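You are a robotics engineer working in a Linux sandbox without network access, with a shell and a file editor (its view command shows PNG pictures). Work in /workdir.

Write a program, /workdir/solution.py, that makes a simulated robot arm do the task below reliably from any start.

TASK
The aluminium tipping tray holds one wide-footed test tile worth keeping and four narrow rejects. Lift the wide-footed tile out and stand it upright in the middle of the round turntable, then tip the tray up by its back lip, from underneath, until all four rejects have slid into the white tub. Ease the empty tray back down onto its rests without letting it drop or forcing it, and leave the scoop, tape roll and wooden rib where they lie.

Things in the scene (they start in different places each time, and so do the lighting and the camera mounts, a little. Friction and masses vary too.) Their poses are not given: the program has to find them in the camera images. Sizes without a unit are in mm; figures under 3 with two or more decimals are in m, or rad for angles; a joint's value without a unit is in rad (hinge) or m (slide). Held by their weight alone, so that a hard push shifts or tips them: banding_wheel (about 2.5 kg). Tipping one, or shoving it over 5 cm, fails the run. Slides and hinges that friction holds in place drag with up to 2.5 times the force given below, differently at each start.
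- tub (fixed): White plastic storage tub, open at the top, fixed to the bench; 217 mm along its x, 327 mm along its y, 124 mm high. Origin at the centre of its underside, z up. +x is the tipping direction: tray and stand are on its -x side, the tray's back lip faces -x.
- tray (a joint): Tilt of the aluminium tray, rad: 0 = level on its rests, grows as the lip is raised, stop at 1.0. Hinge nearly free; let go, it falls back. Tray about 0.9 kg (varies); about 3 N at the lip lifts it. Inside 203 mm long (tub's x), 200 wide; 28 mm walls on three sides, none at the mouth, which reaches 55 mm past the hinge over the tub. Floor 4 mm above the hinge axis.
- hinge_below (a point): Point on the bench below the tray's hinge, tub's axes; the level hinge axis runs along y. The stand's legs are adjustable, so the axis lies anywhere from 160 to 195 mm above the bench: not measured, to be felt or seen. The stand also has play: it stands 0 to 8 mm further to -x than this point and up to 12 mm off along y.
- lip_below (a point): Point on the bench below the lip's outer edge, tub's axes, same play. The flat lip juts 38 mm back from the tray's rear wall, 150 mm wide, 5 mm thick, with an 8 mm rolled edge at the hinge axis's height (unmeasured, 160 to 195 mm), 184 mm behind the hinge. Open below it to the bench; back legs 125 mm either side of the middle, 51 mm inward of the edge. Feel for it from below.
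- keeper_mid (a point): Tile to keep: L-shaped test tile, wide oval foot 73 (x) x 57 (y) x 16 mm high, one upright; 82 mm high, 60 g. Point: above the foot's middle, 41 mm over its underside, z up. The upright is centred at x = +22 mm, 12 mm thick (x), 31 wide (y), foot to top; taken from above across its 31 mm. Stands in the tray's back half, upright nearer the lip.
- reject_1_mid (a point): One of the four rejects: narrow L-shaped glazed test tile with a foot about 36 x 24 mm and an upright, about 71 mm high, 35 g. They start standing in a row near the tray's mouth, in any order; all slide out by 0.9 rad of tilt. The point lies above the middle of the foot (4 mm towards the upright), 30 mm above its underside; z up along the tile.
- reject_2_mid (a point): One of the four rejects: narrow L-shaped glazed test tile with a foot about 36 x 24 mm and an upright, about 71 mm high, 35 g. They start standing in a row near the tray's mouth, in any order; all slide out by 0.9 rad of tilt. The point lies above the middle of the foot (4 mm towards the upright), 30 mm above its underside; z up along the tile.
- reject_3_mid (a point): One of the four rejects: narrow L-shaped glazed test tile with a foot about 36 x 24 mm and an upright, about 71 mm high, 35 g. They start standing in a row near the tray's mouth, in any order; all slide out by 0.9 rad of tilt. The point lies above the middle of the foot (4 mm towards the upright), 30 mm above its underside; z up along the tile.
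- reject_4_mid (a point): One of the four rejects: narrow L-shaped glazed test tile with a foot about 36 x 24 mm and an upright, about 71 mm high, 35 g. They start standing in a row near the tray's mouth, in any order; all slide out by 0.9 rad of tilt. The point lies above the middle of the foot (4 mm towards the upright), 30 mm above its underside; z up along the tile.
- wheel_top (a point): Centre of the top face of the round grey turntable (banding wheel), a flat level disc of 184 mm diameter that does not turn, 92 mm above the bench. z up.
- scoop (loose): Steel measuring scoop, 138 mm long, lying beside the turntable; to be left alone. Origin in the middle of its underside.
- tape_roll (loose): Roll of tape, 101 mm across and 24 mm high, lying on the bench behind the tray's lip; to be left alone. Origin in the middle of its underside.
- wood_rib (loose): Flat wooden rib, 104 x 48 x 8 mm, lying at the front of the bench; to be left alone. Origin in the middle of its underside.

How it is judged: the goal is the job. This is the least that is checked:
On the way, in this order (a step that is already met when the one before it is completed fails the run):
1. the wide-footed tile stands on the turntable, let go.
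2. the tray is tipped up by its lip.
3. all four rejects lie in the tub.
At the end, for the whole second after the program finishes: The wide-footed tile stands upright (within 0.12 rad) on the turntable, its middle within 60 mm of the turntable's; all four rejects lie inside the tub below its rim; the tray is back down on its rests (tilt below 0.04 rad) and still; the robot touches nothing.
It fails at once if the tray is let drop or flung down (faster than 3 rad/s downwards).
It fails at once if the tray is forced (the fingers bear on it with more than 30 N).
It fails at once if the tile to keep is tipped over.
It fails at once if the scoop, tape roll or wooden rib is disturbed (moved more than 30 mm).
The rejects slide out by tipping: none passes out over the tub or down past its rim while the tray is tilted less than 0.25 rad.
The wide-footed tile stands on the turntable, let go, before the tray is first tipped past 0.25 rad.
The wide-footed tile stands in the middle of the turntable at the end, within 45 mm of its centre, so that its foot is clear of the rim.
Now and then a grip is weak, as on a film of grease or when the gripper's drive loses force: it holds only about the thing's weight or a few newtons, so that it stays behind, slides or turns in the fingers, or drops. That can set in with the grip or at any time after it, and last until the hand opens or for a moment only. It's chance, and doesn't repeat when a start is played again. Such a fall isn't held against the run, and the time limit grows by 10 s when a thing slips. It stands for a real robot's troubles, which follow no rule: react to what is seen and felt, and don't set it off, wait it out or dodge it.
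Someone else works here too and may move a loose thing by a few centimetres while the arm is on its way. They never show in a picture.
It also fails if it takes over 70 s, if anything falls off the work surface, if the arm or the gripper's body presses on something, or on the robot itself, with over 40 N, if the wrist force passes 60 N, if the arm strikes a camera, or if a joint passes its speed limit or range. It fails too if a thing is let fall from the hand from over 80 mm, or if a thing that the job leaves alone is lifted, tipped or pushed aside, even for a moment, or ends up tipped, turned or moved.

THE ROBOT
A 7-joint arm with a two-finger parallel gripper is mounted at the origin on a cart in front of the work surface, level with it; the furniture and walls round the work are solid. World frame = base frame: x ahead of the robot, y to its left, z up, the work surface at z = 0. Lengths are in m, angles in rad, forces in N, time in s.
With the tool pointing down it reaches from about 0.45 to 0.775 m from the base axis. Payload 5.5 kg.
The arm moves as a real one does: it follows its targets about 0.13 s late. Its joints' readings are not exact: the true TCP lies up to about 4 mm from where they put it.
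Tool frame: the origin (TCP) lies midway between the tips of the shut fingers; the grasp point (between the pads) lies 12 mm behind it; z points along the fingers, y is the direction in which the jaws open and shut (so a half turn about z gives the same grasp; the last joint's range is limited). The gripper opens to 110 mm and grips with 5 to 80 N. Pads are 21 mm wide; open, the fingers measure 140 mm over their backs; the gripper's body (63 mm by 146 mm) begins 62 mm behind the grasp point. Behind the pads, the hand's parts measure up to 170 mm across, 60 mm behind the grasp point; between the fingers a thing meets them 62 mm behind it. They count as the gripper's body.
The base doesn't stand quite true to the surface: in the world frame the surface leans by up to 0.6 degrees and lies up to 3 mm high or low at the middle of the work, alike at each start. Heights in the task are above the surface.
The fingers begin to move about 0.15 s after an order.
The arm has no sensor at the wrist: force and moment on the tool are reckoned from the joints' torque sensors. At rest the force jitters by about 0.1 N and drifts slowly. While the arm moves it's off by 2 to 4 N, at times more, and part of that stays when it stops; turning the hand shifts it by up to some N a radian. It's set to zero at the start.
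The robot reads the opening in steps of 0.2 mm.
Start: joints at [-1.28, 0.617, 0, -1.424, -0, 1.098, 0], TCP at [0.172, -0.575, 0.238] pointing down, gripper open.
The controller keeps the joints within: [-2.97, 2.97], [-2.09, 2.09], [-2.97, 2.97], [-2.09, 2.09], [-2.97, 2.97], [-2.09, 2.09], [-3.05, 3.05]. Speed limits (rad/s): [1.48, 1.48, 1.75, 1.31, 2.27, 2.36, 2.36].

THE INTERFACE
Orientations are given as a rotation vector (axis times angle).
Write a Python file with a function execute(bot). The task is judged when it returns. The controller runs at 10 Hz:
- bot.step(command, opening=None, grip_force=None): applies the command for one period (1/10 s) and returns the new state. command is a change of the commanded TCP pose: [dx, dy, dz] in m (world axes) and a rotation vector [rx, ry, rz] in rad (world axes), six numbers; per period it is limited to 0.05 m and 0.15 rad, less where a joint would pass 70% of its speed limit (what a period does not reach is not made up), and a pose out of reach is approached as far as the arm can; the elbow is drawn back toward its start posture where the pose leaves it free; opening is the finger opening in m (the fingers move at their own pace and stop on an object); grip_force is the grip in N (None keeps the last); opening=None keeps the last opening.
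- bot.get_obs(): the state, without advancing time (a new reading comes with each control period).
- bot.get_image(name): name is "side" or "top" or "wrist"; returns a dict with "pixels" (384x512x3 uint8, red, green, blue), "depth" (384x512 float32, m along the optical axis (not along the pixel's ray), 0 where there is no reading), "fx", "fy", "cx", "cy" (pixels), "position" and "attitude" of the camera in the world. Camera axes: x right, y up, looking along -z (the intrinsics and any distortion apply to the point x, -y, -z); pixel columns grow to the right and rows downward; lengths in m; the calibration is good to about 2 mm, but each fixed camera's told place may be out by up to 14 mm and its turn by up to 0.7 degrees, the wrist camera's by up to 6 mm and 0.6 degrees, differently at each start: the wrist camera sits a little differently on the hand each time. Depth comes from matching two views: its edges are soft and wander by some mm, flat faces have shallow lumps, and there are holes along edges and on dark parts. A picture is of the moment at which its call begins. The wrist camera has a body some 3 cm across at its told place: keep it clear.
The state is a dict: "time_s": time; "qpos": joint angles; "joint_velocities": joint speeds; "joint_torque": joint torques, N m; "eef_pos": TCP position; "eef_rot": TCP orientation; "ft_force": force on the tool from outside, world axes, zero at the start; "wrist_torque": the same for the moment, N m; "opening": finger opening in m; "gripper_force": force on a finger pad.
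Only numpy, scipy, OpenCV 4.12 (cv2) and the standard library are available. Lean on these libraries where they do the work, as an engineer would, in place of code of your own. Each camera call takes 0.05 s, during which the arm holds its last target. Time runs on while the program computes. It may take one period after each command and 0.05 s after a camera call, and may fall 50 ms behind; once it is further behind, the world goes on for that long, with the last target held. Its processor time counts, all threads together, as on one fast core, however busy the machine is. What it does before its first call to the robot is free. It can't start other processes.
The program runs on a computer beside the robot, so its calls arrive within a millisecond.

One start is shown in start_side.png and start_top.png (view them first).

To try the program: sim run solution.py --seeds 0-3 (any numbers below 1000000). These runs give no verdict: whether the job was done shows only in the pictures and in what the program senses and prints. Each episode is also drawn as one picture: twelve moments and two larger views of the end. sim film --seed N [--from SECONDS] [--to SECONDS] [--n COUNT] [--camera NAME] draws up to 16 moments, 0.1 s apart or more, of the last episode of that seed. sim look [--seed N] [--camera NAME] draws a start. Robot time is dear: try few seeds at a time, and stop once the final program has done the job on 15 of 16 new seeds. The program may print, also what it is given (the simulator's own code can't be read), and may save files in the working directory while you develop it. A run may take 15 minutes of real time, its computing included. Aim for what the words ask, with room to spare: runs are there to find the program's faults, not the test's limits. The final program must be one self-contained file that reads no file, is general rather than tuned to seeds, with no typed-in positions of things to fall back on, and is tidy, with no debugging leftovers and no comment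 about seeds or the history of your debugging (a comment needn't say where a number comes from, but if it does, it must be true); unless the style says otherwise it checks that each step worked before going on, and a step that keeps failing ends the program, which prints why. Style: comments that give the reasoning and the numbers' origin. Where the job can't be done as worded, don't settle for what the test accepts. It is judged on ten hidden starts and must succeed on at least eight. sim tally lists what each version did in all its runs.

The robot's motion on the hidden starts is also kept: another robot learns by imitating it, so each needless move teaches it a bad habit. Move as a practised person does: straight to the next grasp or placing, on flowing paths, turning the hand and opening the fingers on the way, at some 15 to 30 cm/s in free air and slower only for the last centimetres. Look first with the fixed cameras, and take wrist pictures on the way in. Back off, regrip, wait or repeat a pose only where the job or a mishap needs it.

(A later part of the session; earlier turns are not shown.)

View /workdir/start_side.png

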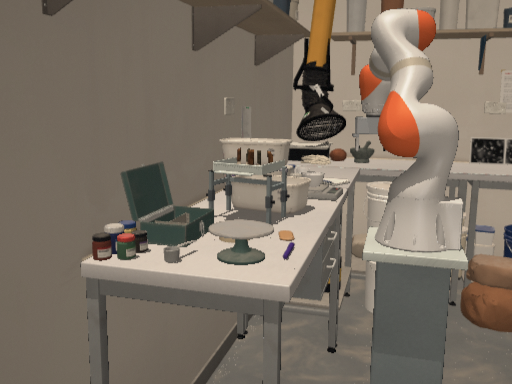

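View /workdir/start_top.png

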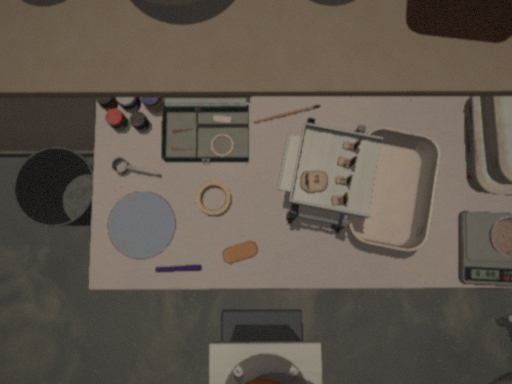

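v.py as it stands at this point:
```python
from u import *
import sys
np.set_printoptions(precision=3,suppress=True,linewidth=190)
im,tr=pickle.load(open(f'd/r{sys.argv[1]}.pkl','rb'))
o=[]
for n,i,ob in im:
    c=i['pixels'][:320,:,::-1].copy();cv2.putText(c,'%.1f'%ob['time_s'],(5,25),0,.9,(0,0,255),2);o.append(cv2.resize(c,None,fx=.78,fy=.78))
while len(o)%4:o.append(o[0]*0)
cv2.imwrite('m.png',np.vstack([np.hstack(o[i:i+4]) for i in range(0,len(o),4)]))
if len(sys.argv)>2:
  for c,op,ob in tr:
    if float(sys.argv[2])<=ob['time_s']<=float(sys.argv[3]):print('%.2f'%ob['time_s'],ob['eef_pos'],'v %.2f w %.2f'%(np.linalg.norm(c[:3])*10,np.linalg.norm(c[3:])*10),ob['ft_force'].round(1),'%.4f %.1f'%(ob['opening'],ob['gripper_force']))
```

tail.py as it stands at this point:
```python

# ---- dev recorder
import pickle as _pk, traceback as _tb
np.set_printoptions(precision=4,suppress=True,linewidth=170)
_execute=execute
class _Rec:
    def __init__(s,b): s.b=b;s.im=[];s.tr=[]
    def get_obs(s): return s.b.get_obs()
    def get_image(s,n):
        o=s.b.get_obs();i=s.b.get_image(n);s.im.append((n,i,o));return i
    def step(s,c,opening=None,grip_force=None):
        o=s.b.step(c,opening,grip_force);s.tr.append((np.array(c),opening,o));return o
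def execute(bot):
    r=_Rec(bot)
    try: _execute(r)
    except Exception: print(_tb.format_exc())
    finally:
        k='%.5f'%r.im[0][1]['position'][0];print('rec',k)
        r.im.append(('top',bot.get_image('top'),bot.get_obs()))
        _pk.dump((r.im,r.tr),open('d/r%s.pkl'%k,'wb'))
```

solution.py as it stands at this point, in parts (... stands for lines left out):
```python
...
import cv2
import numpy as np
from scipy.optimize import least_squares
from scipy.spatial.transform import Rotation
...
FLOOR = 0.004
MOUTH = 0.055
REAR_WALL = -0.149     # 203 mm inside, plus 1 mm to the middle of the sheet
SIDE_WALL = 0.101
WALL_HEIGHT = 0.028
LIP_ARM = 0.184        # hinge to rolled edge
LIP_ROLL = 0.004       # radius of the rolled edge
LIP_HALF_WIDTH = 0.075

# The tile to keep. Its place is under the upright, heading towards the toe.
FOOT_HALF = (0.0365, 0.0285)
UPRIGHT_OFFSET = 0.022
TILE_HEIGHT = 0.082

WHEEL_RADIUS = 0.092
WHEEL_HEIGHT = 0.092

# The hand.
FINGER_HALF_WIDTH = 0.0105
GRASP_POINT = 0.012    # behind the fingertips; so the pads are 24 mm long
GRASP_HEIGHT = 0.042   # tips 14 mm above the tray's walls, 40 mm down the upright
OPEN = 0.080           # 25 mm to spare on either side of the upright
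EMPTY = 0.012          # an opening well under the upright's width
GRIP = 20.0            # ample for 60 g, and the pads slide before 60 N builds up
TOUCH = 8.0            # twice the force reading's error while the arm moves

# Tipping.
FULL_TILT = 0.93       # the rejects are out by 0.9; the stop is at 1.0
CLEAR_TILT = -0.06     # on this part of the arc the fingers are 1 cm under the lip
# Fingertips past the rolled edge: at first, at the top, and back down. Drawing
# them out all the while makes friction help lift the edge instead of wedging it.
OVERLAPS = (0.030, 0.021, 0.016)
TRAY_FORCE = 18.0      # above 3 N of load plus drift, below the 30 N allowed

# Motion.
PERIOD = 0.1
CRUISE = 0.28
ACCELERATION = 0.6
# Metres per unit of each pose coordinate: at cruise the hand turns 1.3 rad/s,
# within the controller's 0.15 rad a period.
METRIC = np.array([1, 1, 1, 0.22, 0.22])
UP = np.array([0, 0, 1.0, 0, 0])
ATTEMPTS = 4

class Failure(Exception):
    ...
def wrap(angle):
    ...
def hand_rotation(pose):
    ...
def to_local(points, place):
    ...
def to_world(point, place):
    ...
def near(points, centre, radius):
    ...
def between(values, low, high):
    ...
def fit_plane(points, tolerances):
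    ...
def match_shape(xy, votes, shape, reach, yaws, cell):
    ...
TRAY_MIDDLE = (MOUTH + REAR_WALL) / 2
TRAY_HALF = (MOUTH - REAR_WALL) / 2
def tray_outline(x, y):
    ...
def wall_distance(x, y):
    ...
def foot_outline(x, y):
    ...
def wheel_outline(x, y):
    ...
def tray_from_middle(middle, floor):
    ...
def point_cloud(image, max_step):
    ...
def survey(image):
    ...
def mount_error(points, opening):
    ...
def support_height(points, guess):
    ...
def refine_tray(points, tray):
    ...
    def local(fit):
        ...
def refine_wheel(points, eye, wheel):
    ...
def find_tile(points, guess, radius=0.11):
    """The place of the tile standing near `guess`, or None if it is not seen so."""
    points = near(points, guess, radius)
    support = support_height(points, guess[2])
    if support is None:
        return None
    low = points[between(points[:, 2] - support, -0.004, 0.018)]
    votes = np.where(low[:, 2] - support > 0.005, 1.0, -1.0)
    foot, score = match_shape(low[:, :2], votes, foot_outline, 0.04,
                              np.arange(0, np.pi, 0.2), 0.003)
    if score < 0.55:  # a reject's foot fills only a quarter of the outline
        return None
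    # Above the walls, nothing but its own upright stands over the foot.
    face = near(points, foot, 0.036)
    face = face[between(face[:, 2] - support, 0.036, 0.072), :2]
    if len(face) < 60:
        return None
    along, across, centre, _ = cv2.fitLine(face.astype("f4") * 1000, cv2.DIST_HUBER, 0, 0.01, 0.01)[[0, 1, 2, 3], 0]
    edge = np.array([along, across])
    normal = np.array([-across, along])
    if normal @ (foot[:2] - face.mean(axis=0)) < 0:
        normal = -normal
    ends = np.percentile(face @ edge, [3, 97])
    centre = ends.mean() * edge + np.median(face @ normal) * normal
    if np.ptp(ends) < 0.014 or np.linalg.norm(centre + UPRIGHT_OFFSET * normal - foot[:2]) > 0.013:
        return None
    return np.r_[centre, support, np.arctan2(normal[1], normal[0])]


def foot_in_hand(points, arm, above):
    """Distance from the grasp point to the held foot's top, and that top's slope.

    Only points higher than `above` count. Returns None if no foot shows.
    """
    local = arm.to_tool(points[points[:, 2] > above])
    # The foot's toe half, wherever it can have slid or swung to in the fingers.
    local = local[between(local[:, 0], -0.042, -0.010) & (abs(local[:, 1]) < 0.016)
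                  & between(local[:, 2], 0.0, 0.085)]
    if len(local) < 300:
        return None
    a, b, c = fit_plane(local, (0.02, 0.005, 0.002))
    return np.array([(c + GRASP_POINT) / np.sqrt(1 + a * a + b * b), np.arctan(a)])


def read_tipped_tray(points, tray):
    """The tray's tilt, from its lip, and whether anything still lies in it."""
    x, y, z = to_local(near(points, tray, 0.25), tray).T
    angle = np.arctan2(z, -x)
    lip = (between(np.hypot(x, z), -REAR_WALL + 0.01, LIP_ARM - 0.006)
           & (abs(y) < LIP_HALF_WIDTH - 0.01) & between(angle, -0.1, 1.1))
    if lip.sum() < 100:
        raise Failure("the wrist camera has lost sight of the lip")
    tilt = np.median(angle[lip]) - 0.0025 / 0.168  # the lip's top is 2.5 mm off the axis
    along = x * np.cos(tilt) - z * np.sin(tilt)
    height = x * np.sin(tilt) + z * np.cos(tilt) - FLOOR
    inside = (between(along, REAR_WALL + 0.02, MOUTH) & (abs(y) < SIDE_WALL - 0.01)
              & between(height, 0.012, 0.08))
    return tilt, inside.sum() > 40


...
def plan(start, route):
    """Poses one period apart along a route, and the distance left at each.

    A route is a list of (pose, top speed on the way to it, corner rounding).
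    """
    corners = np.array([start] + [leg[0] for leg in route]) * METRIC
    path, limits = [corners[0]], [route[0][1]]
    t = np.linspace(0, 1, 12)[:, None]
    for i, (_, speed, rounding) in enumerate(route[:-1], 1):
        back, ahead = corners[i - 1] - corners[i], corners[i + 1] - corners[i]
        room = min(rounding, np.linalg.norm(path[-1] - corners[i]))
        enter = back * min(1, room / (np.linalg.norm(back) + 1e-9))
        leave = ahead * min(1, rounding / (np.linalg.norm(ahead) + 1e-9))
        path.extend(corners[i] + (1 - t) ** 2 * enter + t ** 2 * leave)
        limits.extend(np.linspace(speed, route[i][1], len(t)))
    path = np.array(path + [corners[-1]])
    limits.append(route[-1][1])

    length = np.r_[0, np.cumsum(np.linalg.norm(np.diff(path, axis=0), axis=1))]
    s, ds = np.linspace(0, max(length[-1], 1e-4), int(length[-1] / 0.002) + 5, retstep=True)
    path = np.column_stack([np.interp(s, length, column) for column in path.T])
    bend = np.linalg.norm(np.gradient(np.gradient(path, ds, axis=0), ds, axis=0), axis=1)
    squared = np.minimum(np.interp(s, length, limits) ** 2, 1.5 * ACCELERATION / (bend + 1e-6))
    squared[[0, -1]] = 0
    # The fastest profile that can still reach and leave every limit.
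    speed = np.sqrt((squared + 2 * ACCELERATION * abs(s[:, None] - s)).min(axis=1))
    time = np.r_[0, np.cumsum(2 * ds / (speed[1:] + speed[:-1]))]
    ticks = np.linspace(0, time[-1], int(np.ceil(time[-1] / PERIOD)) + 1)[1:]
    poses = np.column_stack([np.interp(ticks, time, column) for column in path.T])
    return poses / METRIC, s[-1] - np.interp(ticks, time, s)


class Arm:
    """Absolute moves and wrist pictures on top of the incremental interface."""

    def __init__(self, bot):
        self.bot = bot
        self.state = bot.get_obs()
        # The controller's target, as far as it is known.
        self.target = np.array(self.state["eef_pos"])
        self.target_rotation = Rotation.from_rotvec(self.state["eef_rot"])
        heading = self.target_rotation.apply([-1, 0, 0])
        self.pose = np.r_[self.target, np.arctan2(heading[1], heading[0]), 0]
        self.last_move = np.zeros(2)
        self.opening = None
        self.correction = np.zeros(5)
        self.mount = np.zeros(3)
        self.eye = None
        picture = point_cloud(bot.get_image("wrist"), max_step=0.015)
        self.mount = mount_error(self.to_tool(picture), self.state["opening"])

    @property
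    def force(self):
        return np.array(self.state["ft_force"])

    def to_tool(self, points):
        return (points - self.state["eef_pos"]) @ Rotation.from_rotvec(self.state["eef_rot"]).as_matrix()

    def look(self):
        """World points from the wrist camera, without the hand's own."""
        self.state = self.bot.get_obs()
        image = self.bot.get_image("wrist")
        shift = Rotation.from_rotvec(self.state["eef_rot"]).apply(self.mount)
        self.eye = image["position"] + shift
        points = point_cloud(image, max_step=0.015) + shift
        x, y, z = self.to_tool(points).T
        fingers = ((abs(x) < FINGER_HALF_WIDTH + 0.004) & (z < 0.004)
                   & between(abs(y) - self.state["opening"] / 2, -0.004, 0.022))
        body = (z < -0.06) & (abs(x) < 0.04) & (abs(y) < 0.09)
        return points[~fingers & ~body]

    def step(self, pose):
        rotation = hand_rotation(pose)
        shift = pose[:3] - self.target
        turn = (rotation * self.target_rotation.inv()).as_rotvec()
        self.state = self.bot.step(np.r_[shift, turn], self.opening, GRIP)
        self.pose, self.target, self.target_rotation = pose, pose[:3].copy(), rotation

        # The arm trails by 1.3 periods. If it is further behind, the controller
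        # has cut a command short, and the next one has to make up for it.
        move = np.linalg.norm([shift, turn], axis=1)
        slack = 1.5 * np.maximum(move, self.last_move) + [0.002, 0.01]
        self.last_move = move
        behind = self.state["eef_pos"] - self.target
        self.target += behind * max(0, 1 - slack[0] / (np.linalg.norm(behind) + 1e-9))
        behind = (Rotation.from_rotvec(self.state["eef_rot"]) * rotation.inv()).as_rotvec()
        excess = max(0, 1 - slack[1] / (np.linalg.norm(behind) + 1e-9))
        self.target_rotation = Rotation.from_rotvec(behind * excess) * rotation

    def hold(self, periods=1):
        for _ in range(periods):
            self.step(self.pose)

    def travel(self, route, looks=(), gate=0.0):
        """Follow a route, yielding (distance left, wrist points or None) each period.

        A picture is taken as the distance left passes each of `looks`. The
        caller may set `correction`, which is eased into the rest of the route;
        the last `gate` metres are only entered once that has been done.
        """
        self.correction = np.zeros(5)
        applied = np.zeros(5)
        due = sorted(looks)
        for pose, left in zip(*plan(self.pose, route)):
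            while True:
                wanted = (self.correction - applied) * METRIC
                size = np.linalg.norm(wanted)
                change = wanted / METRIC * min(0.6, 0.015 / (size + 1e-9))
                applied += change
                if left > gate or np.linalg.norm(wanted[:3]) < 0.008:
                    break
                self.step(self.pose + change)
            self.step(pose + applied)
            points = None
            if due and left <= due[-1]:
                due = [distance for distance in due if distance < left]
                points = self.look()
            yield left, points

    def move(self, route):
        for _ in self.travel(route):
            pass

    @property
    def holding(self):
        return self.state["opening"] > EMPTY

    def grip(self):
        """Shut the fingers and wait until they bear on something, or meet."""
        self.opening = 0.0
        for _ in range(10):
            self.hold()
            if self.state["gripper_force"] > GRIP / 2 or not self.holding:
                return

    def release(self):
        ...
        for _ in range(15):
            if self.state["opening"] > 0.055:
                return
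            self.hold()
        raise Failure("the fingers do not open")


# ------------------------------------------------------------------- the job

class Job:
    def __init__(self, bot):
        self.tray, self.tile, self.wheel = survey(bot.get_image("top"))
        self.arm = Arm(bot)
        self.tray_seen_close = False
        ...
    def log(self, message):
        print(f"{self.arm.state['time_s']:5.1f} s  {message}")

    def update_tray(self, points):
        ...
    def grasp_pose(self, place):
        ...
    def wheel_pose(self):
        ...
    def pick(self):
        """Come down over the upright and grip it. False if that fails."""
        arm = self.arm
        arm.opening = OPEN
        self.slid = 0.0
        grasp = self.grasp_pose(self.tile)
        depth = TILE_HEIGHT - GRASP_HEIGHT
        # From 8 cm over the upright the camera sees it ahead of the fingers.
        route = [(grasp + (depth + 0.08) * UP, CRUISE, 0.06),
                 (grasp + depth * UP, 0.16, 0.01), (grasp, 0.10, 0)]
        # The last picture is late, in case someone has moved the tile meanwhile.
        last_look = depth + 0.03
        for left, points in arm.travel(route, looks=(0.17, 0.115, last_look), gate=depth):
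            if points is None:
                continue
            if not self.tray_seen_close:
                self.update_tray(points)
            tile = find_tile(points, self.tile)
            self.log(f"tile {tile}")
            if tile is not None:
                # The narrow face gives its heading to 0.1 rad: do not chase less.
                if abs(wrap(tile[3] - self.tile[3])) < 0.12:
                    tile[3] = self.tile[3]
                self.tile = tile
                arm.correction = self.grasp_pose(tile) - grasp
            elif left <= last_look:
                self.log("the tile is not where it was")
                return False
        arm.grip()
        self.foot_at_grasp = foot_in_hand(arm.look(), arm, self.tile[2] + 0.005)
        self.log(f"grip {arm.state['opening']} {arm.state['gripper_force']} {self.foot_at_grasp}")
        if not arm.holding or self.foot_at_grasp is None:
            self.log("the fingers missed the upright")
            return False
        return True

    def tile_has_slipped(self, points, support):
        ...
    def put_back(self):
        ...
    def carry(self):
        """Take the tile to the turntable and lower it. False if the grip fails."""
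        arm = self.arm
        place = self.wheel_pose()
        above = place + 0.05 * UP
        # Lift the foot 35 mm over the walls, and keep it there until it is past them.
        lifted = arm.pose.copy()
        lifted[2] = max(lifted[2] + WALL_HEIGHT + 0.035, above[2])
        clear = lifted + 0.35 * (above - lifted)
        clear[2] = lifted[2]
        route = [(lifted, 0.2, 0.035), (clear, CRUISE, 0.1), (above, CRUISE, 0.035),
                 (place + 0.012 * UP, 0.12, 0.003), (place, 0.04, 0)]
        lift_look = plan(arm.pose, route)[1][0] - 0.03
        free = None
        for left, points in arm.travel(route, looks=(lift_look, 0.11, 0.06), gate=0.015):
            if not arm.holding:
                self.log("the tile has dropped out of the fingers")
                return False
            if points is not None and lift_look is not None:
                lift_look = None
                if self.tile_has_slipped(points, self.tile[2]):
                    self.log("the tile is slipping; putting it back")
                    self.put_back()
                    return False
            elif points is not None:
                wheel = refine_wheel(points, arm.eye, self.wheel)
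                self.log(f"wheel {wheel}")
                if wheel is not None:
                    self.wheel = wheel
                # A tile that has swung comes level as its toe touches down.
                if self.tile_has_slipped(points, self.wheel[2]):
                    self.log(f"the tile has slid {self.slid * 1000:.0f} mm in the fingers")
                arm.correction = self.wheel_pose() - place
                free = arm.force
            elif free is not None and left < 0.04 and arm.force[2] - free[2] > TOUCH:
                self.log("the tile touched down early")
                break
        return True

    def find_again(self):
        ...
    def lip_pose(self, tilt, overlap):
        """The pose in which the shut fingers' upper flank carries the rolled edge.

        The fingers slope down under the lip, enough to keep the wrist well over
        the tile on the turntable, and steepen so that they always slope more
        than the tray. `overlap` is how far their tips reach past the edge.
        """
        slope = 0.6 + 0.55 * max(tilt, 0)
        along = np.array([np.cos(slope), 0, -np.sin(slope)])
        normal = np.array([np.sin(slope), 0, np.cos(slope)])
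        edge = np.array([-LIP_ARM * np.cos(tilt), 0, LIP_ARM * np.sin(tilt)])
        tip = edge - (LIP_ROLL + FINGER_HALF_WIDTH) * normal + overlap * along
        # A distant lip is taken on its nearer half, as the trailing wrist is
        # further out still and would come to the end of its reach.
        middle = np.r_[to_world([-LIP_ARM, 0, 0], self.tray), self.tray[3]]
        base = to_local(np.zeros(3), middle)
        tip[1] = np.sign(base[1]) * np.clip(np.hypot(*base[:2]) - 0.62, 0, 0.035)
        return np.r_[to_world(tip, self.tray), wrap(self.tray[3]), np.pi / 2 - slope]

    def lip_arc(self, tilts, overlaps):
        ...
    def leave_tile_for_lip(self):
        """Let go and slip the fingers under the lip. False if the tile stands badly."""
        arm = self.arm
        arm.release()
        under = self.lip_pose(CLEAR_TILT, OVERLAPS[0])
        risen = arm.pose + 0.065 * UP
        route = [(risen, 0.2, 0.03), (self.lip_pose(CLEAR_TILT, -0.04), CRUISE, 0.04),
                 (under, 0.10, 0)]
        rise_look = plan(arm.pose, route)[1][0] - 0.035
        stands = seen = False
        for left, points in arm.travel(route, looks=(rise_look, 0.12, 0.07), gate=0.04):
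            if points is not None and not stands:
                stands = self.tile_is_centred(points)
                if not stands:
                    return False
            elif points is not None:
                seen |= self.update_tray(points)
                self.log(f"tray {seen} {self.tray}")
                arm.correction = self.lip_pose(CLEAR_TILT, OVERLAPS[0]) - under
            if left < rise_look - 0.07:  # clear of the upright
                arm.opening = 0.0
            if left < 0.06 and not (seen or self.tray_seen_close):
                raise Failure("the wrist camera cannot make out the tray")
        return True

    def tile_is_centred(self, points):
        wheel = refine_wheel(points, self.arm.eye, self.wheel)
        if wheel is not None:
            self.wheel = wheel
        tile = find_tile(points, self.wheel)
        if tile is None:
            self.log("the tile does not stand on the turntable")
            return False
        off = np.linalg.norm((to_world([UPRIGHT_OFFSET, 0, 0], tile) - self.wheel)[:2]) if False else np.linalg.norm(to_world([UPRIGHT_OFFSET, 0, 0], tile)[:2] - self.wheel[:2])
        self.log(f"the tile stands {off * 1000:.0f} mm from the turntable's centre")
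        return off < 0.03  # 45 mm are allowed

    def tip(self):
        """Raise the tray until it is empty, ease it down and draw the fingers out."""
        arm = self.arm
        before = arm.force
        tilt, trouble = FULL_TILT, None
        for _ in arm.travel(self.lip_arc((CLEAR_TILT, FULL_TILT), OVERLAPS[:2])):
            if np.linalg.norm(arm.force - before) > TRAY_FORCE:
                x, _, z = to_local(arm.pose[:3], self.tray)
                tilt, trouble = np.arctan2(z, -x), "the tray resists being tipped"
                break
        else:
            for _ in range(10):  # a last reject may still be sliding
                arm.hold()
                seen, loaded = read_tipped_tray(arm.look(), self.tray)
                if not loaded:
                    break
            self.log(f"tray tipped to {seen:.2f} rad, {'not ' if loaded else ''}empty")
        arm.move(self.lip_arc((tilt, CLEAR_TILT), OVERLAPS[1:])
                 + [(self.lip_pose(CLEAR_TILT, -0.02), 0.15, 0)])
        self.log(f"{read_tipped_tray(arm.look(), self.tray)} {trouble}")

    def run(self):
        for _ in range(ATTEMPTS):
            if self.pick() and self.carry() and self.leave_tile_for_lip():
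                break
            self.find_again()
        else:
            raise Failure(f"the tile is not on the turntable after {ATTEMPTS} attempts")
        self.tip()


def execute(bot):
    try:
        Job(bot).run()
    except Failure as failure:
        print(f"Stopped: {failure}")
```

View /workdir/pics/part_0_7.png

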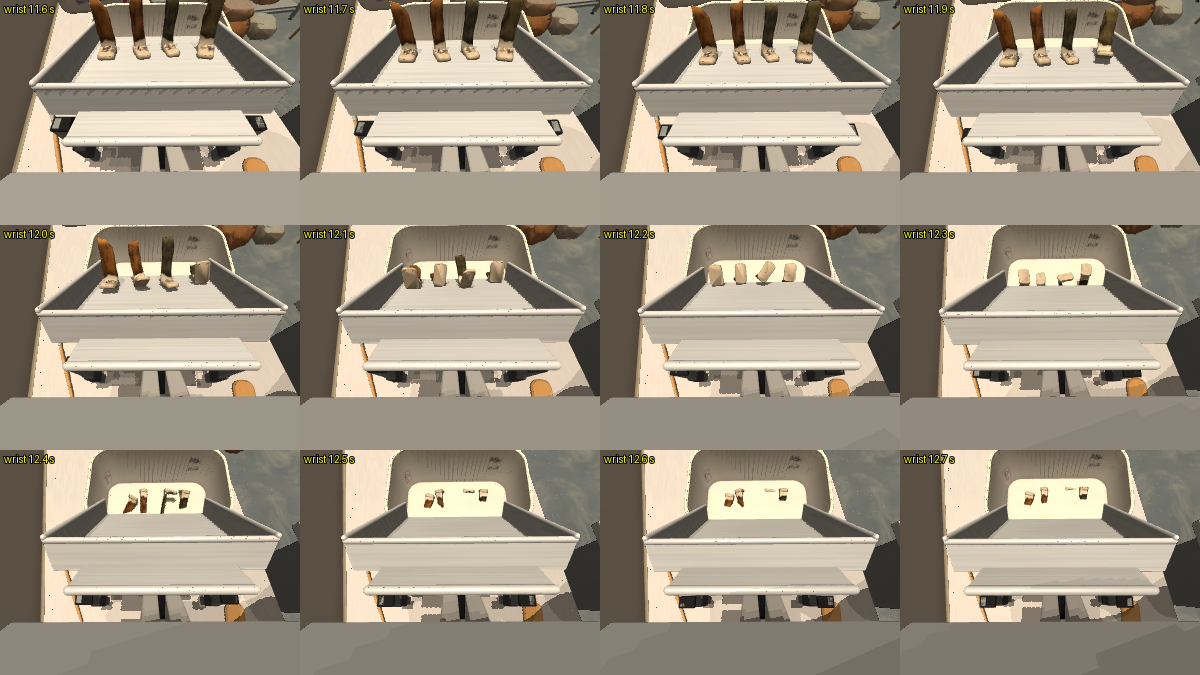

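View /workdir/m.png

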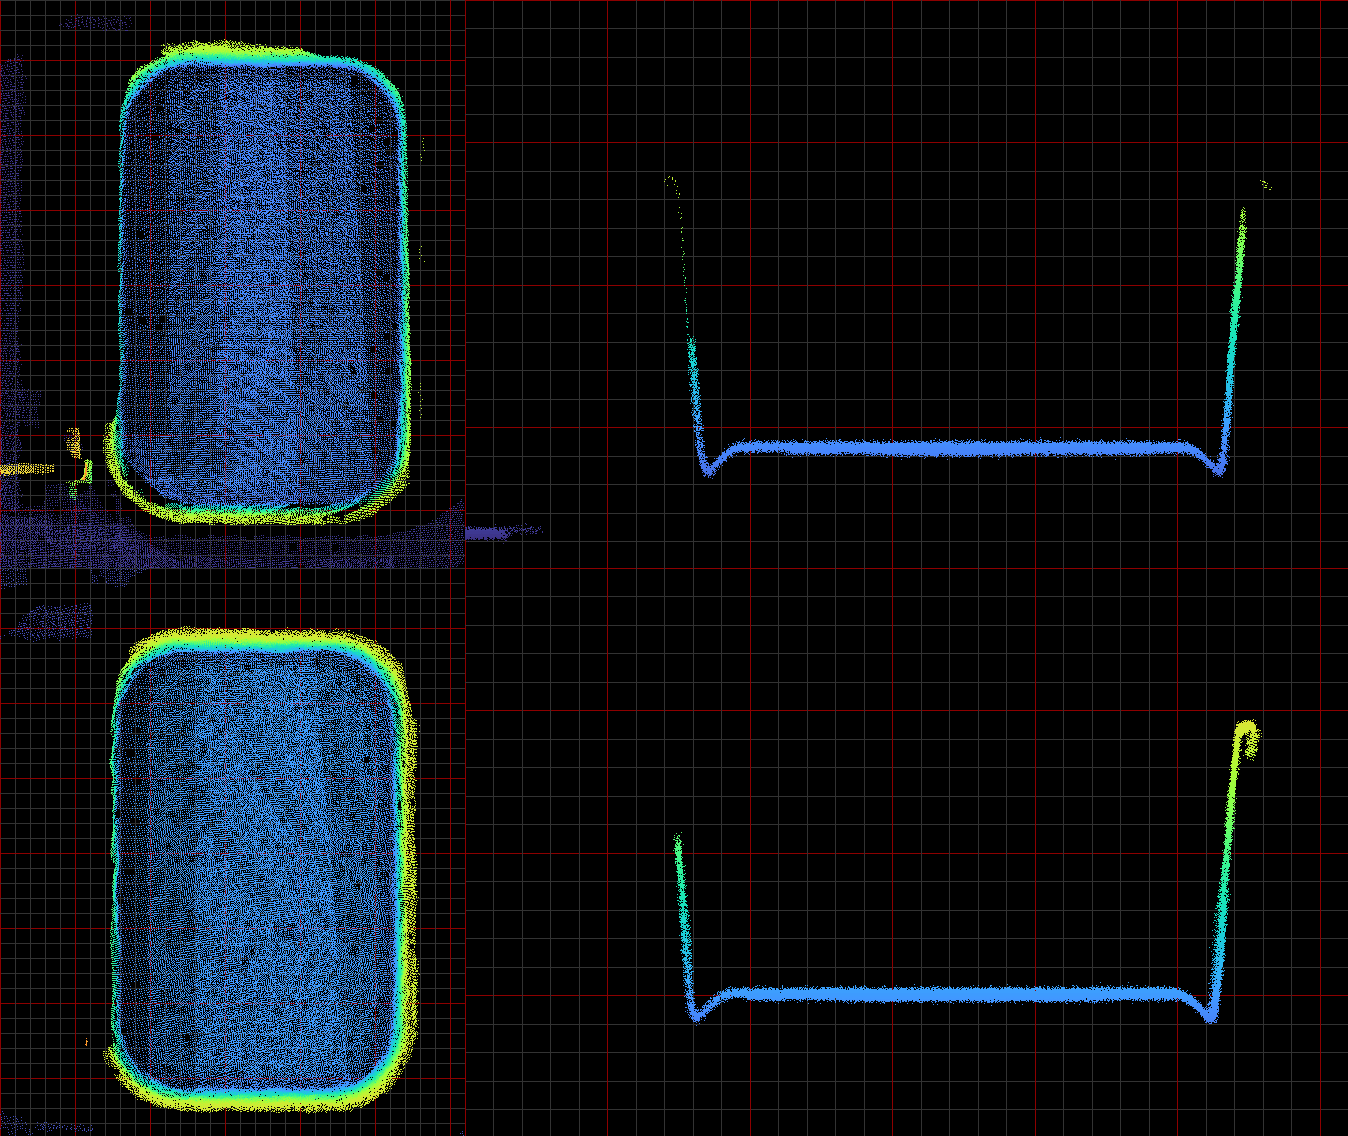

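```bash
cd /workdir; cat > job.txt <<'E'
# ------------------------------------------------------------------- the job

class Job:
    """The steps of the job, and what is known of the scene so far."""

    def __init__(self, bot):
        self.tray, self.tile, self.wheel = survey(bot.get_image("top"))
        # Past this tilt the tray's mouth may come down on the tub's rim.
        self.free_tilt = np.arctan2(self.tray[2] - TUB_HEIGHT, TUB_RIM)
        self.arm = Arm(bot)
        self.tray_seen_close = False
        self.foot_at_grasp = None
        self.slid = self.turned = 0.0

    def run(self):
        lead_in = []
        for attempts_left in reversed(range(ATTEMPTS)):
            if self.pick(lead_in) and self.carry() and self.leave_tile_for_lip():
                break
            if not attempts_left:
                raise Failure(f"the tile is not on the turntable after {ATTEMPTS} attempts")
            lead_in = self.find_tile_again()
        self.empty_tray()

    def log(self, message):
        print(f"{self.arm.state['time_s']:5.1f} s  {message}")

    def update_tray(self, points):
        tray = refine_tray(points, self.tray)
        if tray is None:
            return
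        if not self.tray_seen_close:
            # The overhead camera is out by about as much at the turntable.
            self.wheel[:3] += tray[:3] - self.tray[:3]
        self.tray, self.tray_seen_close = tray, True

    def update_wheel(self, points):
        wheel = refine_wheel(points, self.arm.eye, self.wheel)
        if wheel is not None:
            self.wheel = wheel

    # ---- the tile

    def grasp_pose(self, place):
        """The hand's pose with the tile, as it sits in the fingers, standing at `place`."""
        # The last joint's angle is about the hand's bearing less its yaw: keep it in range.
        bearing = np.arctan2(place[1], place[0])
        yaw = bearing - np.clip(wrap(bearing - place[3]), -2.9, 2.9)
        # Pitching the hand levels a tile that has swung in the fingers.
        pitch = np.clip(-self.turned, -0.4, 0.4) if abs(self.turned) > 0.03 else 0.0
        return np.r_[place[:2], place[2] + GRASP_HEIGHT + self.slid, yaw, pitch]

    def wheel_pose(self):
        """The foot's middle on the turntable's, the hand already facing the tray."""
        centre = np.r_[self.wheel[:3], self.tray[3]]
        return self.grasp_pose(np.r_[to_world([-UPRIGHT_OFFSET, 0, 0], centre), centre[3]])

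    def pick(self, lead_in):
        """Come down over the upright and grip it. False if that fails."""
        arm = self.arm
        arm.opening = OPEN
        self.slid = self.turned = 0.0
        grasp = self.grasp_pose(self.tile)
        top = TILE_HEIGHT - GRASP_HEIGHT  # the fingertips pass the upright's top here
        route = [(grasp, 0.10, 0)]
        if np.linalg.norm((grasp - arm.pose)[:2]) > ASTRIDE or lead_in:
            # From 8 cm over the upright the camera sees it ahead of the fingers.
            route = lead_in + [(grasp + (top + 0.08) * UP, CRUISE, 0.06),
                               (grasp + top * UP, 0.16, 0.01)] + route
        # Pictures go on to the last, in case someone moves the tile meanwhile.
        looks = (0.17, 0.115, top + 0.035, 0.02)
        seen = False
        for left, points in arm.travel(route, looks, gate=top + 0.008):
            if points is None:
                continue
            if not self.tray_seen_close:
                self.update_tray(points)
            tile = find_tile(points, self.tile)
            if tile is not None:
                # The narrow face gives its heading to about 0.1 rad: do not chase less.
                if abs(wrap(tile[3] - self.tile[3])) < 0.15:
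                    tile[3] = self.tile[3]
                self.tile, seen = tile, True
                arm.correction = self.grasp_pose(tile) - grasp
            elif left <= looks[2] and (left > looks[3] or not seen):
                self.log("the tile is not where it was")
                return False

        arm.grip()
        self.foot_at_grasp = foot_in_hand(arm.look(), arm, self.tile[2])
        if not arm.holding or self.foot_at_grasp is None:
            self.log("the fingers missed the upright")
            return False
        if not arm.firm:
            self.log("the grip is weak")
            return False
        return True

    def tile_has_slipped(self, points, support):
        """Measure how far the tile has slid and swung in the fingers."""
        foot = foot_in_hand(points, self.arm, support)
        if foot is None:
            return True
        self.slid, self.turned = foot - self.foot_at_grasp
        return self.slid > 0.005 or abs(self.turned) > 0.15

    def put_back(self):
        """Stand a slipping tile down again, so as to take a fresh grip on it."""
        arm = self.arm
        arm.hold()
        self.tile_has_slipped(arm.look(), self.tile[2])
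        rest = self.grasp_pose(self.tile)
        if arm.holding and rest[2] < arm.pose[2]:
            free = arm.force
            for _ in arm.travel([(rest, 0.06, 0)]):
                if not arm.holding or arm.force[2] - free[2] > TOUCH:
                    break

    def carry(self):
        """Take the tile to the turntable and lower it. False if the grip fails."""
        arm = self.arm
        place = self.wheel_pose()
        above = place + 0.05 * UP
        # Lift the foot 35 mm over the walls, and keep it there until it is past them.
        lifted = arm.pose.copy()
        lifted[2] = max(lifted[2] + WALL_HEIGHT + 0.035, above[2])
        clear = lifted + 0.35 * (above - lifted)
        clear[2] = lifted[2]
        route = [(lifted, 0.2, 0.035), (clear, CRUISE, 0.1), (above, CRUISE, 0.035),
                 (place + 0.012 * UP, 0.12, 0.003), (place, 0.04, 0)]
        looks = (arm.length_of(route) - 0.03, 0.11, 0.06)
        lifting, free = True, None
        for left, points in arm.travel(route, looks, gate=0.015):
            if not arm.holding:
                self.log("the tile has left the fingers")
                return False
            if points is not None and lifting:
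                lifting = False
                if self.tile_has_slipped(points, self.tile[2]) or not arm.firm:
                    self.log("the tile is slipping; putting it back")
                    self.put_back()
                    return False
            elif points is not None:
                self.update_wheel(points)
                # This late, the turntable is the nearest place to stand it down.
                if self.tile_has_slipped(points, self.wheel[2]):
                    self.log(f"the tile has slid {self.slid * 1000:.0f} mm and swung "
                             f"{self.turned:.2f} rad in the fingers; allowing for it")
                arm.correction = self.wheel_pose() - place
                free = arm.force
            elif free is not None and left < 0.04 and arm.force[2] - free[2] > TOUCH:
                self.log("the tile touched down early")
                break
        return True

    def tile_is_centred(self, points):
        self.update_wheel(points)
        tile = find_tile(points, self.wheel)
        if tile is None:
            self.log("the tile does not stand on the turntable")
            return False
        off = np.linalg.norm(to_world([UPRIGHT_OFFSET, 0, 0], tile)[:2] - self.wheel[:2])
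        self.log(f"the tile stands {off * 1000:.0f} mm from the turntable's centre")
        return off < 0.03  # 45 mm are allowed

    def find_tile_again(self):
        """After a mishap, let go and find the tile. Returns a safe route to above it."""
        arm = self.arm
        lost_at = np.array(arm.state["eef_pos"])
        arm.release()
        arm.hold(2)  # a fall takes 0.2 s
        levels = (self.tray[2] + FLOOR, self.wheel[2], self.wheel[2] - WHEEL_HEIGHT)
        safe = self.tray[2] + TILE_HEIGHT + 0.04

        def over(point, yaw):
            return np.r_[point[:2], max(safe, arm.pose[2]), yaw, 0]

        # An upright is edge-on from straight below the camera, so if it does not
        # show from here, look from either side of the spot, then from both ends
        # of the carry.
        spot = np.r_[lost_at, self.tray[3]]
        views = [None, to_world([0.07, 0, 0], spot), to_world([-0.06, 0, 0], spot),
                 to_world([REAR_WALL + 0.05, 0, 0], self.tray), self.wheel]
        for view in views:
            if view is not None:
                arm.move([(over(arm.pose, arm.pose[3]), 0.2, 0.02),
                          (over(view, self.tray[3]), CRUISE, 0)])
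            points = arm.look()
            tile = search_tile(points, arm.pose, levels)
            if tile is not None:
                break
        else:
            raise Failure("the tile is not standing anywhere in sight; it has probably fallen over")
        if not room_for_hand(points, tile):
            raise Failure("the tile stands where there is no room for the hand")
        self.tile = tile
        self.log(f"found the tile at {np.round(tile[:3], 3)}")
        if np.linalg.norm(tile[:2] - arm.pose[:2]) <= ASTRIDE:
            return []
        return [(over(arm.pose, arm.pose[3]), 0.2, 0.02),
                (over(tile, self.grasp_pose(tile)[3]), CRUISE, 0.02)]

    # ---- the tray

    def lip_pose(self, tilt, overlap):
        """The pose in which the shut fingers' upper flank carries the rolled edge.

        The fingers slope down under the lip, enough to keep the wrist well over
        the tile on the turntable, and steepen so that they always slope more
        than the tray. `overlap` is how far their tips reach past the edge.
        """
        slope = 0.6 + 0.55 * max(tilt, 0)
        along = np.array([np.cos(slope), 0, -np.sin(slope)])
        normal = np.array([np.sin(slope), 0, np.cos(slope)])
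        edge = np.array([-LIP_ARM * np.cos(tilt), 0, LIP_ARM * np.sin(tilt)])
        tip = edge - (LIP_ROLL + FINGER_HALF_WIDTH) * normal + overlap * along
        # A distant lip is taken on its nearer half, as the trailing wrist is
        # further out still and would come near the end of its reach.
        base = to_local(np.zeros(3), np.r_[to_world([-LIP_ARM, 0, 0], self.tray), self.tray[3]])
        tip[1] = np.sign(base[1]) * np.clip(np.hypot(*base[:2]) - 0.62, 0, 0.035)
        return np.r_[to_world(tip, self.tray), self.tray[3], np.pi / 2 - slope]

    def lip_arc(self, start, end):
        """A route between two (tilt, overlap), slow where the tray leaves or meets its rests."""
        steps = int(abs(end[0] - start[0]) / 0.045) + 2
        return [(self.lip_pose(tilt, overlap), 0.035 if abs(tilt) < 0.05 else 0.13, 0.003)
                for tilt, overlap in np.linspace(start, end, steps)[1:]]

    def leave_tile_for_lip(self):
        """Let go and slip the fingers under the lip. False if the tile stands badly."""
        arm = self.arm
        arm.release()
        under = self.lip_pose(CLEAR_TILT, OVERLAP_START)
        route = [(arm.pose + 0.065 * UP, 0.2, 0.03),
                 (self.lip_pose(CLEAR_TILT, -0.04), CRUISE, 0.04), (under, 0.10, 0)]
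        looks = (arm.length_of(route) - 0.035, 0.12, 0.07)
        stands = False
        for left, points in arm.travel(route, looks, gate=0.04):
            if points is not None and not stands:
                stands = self.tile_is_centred(points)
                if not stands:
                    return False
            elif points is not None:
                self.update_tray(points)
                arm.correction = self.lip_pose(CLEAR_TILT, OVERLAP_START) - under
            if left < looks[0] - 0.07:  # clear of the upright
                arm.opening = 0.0
            if left < looks[2] and not self.tray_seen_close:
                raise Failure("the wrist camera cannot make out the tray")
        return True

    def raise_tray(self, at_least):
        """Tip the tray until it looks empty. Returns the tilt, and any trouble."""
        arm = self.arm
        tilt = min(at_least, self.free_tilt)
        unloaded = arm.force
        for _ in arm.travel(self.lip_arc((CLEAR_TILT, OVERLAP_START), (tilt, OVERLAP_TOP))):
            if np.linalg.norm(arm.force - unloaded) > TRAY_FORCE:
                reached = (np.pi / 2 - arm.pose[4] - 0.6) / 0.55
                return reached, "the tray resists being tipped"

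        carrying = arm.force
        patience = 10  # pictures for which a last reject may still be sliding
        while patience:
            seen, loaded = read_tray(arm.look(), self.tray)
            if seen is None or abs(seen - tilt) > 0.12:
                return tilt, "the lip has not come up with the fingers"
            if not loaded and tilt >= min(at_least, self.free_tilt):
                self.log(f"the tray is empty at {seen:.2f} rad")
                return tilt, None
            if np.linalg.norm(arm.force - carrying) > TOUCH:
                return tilt, f"the tray is blocked at {seen:.2f} rad with a reject still in it"
            if tilt >= FULL_TILT:
                patience -= 1
            # Where the rim may be met, creep: half a millimetre is some 5 N.
            tilt = min(FULL_TILT, tilt + (0.025 if tilt + 0.025 < self.free_tilt else 0.003))
            arm.step(self.lip_pose(tilt, OVERLAP_TOP))
        return tilt, "a reject stays in the tray at full tilt"

    def empty_tray(self):
        """Tip, ease the tray down, draw the fingers out and look at the result."""
        arm = self.arm
        for at_least in (USUAL_TILT, FULL_TILT):
            tilt, trouble = self.raise_tray(at_least)
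            arm.move(self.lip_arc((tilt, OVERLAP_TOP), (CLEAR_TILT, OVERLAP_END))
                     + [(self.lip_pose(CLEAR_TILT, -0.02), 0.15, 0)])
            seen, loaded = read_tray(arm.look(), self.tray)
            if seen is None or seen > 0.03:
                raise Failure("the tray is not back on its rests")
            if not loaded:
                self.log("the tray is empty and back on its rests")
                return
            self.log(trouble or "a reject is still in the tray")
            if at_least < FULL_TILT:
                arm.move([(self.lip_pose(CLEAR_TILT, OVERLAP_START), 0.10, 0)])
        raise Failure("the tray is not empty after two tries")


def execute(bot):
    try:
        Job(bot).run()
    except Failure as failure:
        print(f"Stopped: {failure}")
E
python3 - <<'E'
s=open('solution.py').read()
s=s[:s.index('# ------------------------------------------------------------------- the job')]+open('job.txt').read()
def rep(a,b):
    global s
    assert s.count(a)==1,a
    s=s.replace(a,b)
a=s.index('# Tipping.');b=s.index('# Motion.')
s=s[:a]+'''# Tipping.
USUAL_TILT = 0.80      # the rejects are mostly out by 0.7
FULL_TILT = 0.92       # they are all out by 0.9; the stop is at 1.0
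CLEAR_TILT = -0.06     # on this part of the arc the fingers are 1 cm under the lip
# The fingers' slope below the horizontal starts at this and grows with the tilt.
SLOPE, SLOPE_PER_TILT = 0.6, 0.55
# Fingertips past the rolled edge. Drawing them out all the while, up and down,
# makes friction help to carry the edge instead of wedging it.
OVERLAP_START, OVERLAP_TOP, OVERLAP_END = 0.030, 0.021, 0.016
TRAY_FORCE = 18.0      # above 3 N of load plus drift, below the 30 N allowed

'''+s[b:]
rep("slope = 0.6 + 0.55 * max","slope = SLOPE + SLOPE_PER_TILT * max")
rep("arm.pose[4] - 0.6) / 0.55","arm.pose[4] - SLOPE) / SLOPE_PER_TILT")
rep("if not loaded and tilt >= min(at_least, self.free_tilt):","if not loaded:")
rep('''WHEEL_HEIGHT = 0.092
''','''WHEEL_HEIGHT = 0.092

TUB_HEIGHT = 0.124
TUB_RIM = 0.040        # hinge to the near rim's inner edge: some 30 mm, plus the stand's play
''')
rep('''EMPTY = 0.012 ''','''ASTRIDE = 0.012        # this near the upright, the open fingers can go straight to it
EMPTY = 0.012 ''')
rep('''    @property
    def holding(self):
        return self.state["opening"] > EMPTY
''','''    @property
    def holding(self):
        return self.state["opening"] > EMPTY

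    @property
    def firm(self):
        return self.state["gripper_force"] > GRIP / 2
''')
rep('''if self.state["gripper_force"] > GRIP / 2 or not self.holding:''','if self.firm or not self.holding:')
rep('''    def move(self, route):''','''    def length_of(self, route):
        return plan(self.pose, route)[1][0]

    def move(self, route):''')
rep('''    along, across, centre, _ = cv2.fitLine(face.astype("f4") * 1000, cv2.DIST_HUBER, 0, 0.01, 0.01)[[0, 1, 2, 3], 0]
    edge = np.array([along, across])
    normal = np.array([-across, along])
''','''    edge = cv2.fitLine(face.astype("f4") * 1000, cv2.DIST_HUBER, 0, 0.01, 0.01)[:2, 0]
    normal = np.array([-edge[1], edge[0]])
''')
rep("if len(face) < 60:","if len(face) < 40:")
rep('''    if np.ptp(ends) < 0.014 or np.linalg.norm(centre + UPRIGHT_OFFSET * normal - foot[:2]) > 0.013:
''','''    misfit = np.linalg.norm(centre + UPRIGHT_OFFSET * normal - foot[:2])
    if np.ptp(ends) < 0.014 or misfit > 0.013:  # half hidden, or not this tile
''')
rep('''def foot_in_hand(points, arm, above):
    """Distance from the grasp point to the held foot's top, and that top's slope.

    Only points higher than `above` count. Returns None if no foot shows.
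    """
    local = arm.to_tool(points[points[:, 2] > above])
''','''def search_tile(points, centre, levels):
    """Try everything of an upright's height, on each level, for the standing tile."""
    points = near(points, centre, 0.3)
    for level in levels:
        band = points[between(points[:, 2] - level, 0.04, 0.07), :2]
        cells, cell_of, counts = np.unique(np.rint(band / 0.04), axis=0,
                                           return_inverse=True, return_counts=True)
        for cell in np.flatnonzero(counts >= 15):
            guess = np.r_[band[cell_of.ravel() == cell].mean(axis=0), level, 0]
            tile = find_tile(points, guess, radius=0.075)
            if tile is not None:
                return tile
    return None


def room_for_hand(points, tile):
    """Whether the open fingers, the body and the camera can come down over the tile."""
    x, y, z = to_local(points, tile).T
    fingers = (abs(x) < 0.015) & between(abs(y), 0.03, 0.06) & (z > GRASP_HEIGHT - 0.004)
    body = between(x, -0.04, 0.09) & (abs(y) < 0.09) & (z > GRASP_HEIGHT + 0.065)
    return (fingers | body).sum() < 40


def foot_in_hand(points, arm, support):
    """Distance from the grasp point to the held foot's top, and that top's slope.

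    `support` is the height of the surface below. Returns None if no foot shows.
    """
    local = arm.to_tool(points[points[:, 2] > support + 0.005])
''')
rep("cells, cell_of, counts =","_, cell_of, counts =")
rep('''np.rint(band / 0.04), axis=0,
                                           return''','''np.rint(band / 0.04), axis=0,
                                       return''')
rep('''def read_tipped_tray(points, tray):
    """The tray's tilt, from its lip, and whether anything still lies in it."""''','''def read_tray(points, tray):
    """The tray's tilt (None if its lip is not seen), and whether anything lies in it."""''')
rep('''        raise Failure("the wrist camera has lost sight of the lip")''','''        return None, True''')
open('solution.py','w').write(s)
t=open('tail.py').read()
t=t.replace("        r.im.append(('top',bot.get_image('top'),bot.get_obs()))\n","")
t=t.replace("    try: _execute(r)\n","    try:\n        _execute(r)\n        r.im.append(('top',bot.get_image('top'),bot.get_obs()))\n")
open('tail.py','w').write(t)
E
cat > creep.py <<'E'
_rt=read_tray;_n=[0]
def read_tray(p,t):
    a,b=_rt(p,t)
    if a>.3:_n[0]=1;return a,True
    return a,b
_rs=Job.raise_tray
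def _r(s,x):
    r=_rs(s,x);print('free',s.free_tilt,r);return r
Job.raise_tray=_r
E
cat solution.py tail.py creep.py > dev.py; sim run dev.py --seeds 7; python3 v.py 0.39069 10.5 22
```

```text
seed 7: stopped at 21.07 s: the program stopped with an error, or used up its computing time (21.07 s, 0.07 s of it while the program computed)
  peaks (forces smoothed over 0.04 s; joint_speed as a share of its limit): {'wrist_N': 8.35, 'joint_speed': 0.37}
  printed:
    Traceback (most recent call last):
      File "/workdir/dev.py", line 855, in execute
        _pk.dump((r.im,r.tr),open('d/r%s.pkl'%k,'wb'))
        ~~~~~~~~^^^^^^^^^^^^^^^^^^^^^^^^^^^^^^^^^^^^^^
    OSError: [Errno 27] File too large
      8.2 s  the tile stands 2 mm from the turntable's centre
    free 0.7458776460232404 (np.float64(0.8658776460232405), 'the tray is blocked at 0.86 rad with a reject still in it')
     21.0 s  the tray is empty and back on its rests
    rec 0.39069
seed 7 drawn, picture: /workdir/pics/film_17_7.png
1 run
Traceback (most recent call last):
  File "/workdir/v.py", line 4, in <module>
    im,tr=pickle.load(open(f'd/r{sys.argv[1]}.pkl','rb'))
          ~~~~~~~~~~~^^^^^^^^^^^^^^^^^^^^^^^^^^^^^^^^^^^^
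_pickle.UnpicklingError: pickle data was truncated
```

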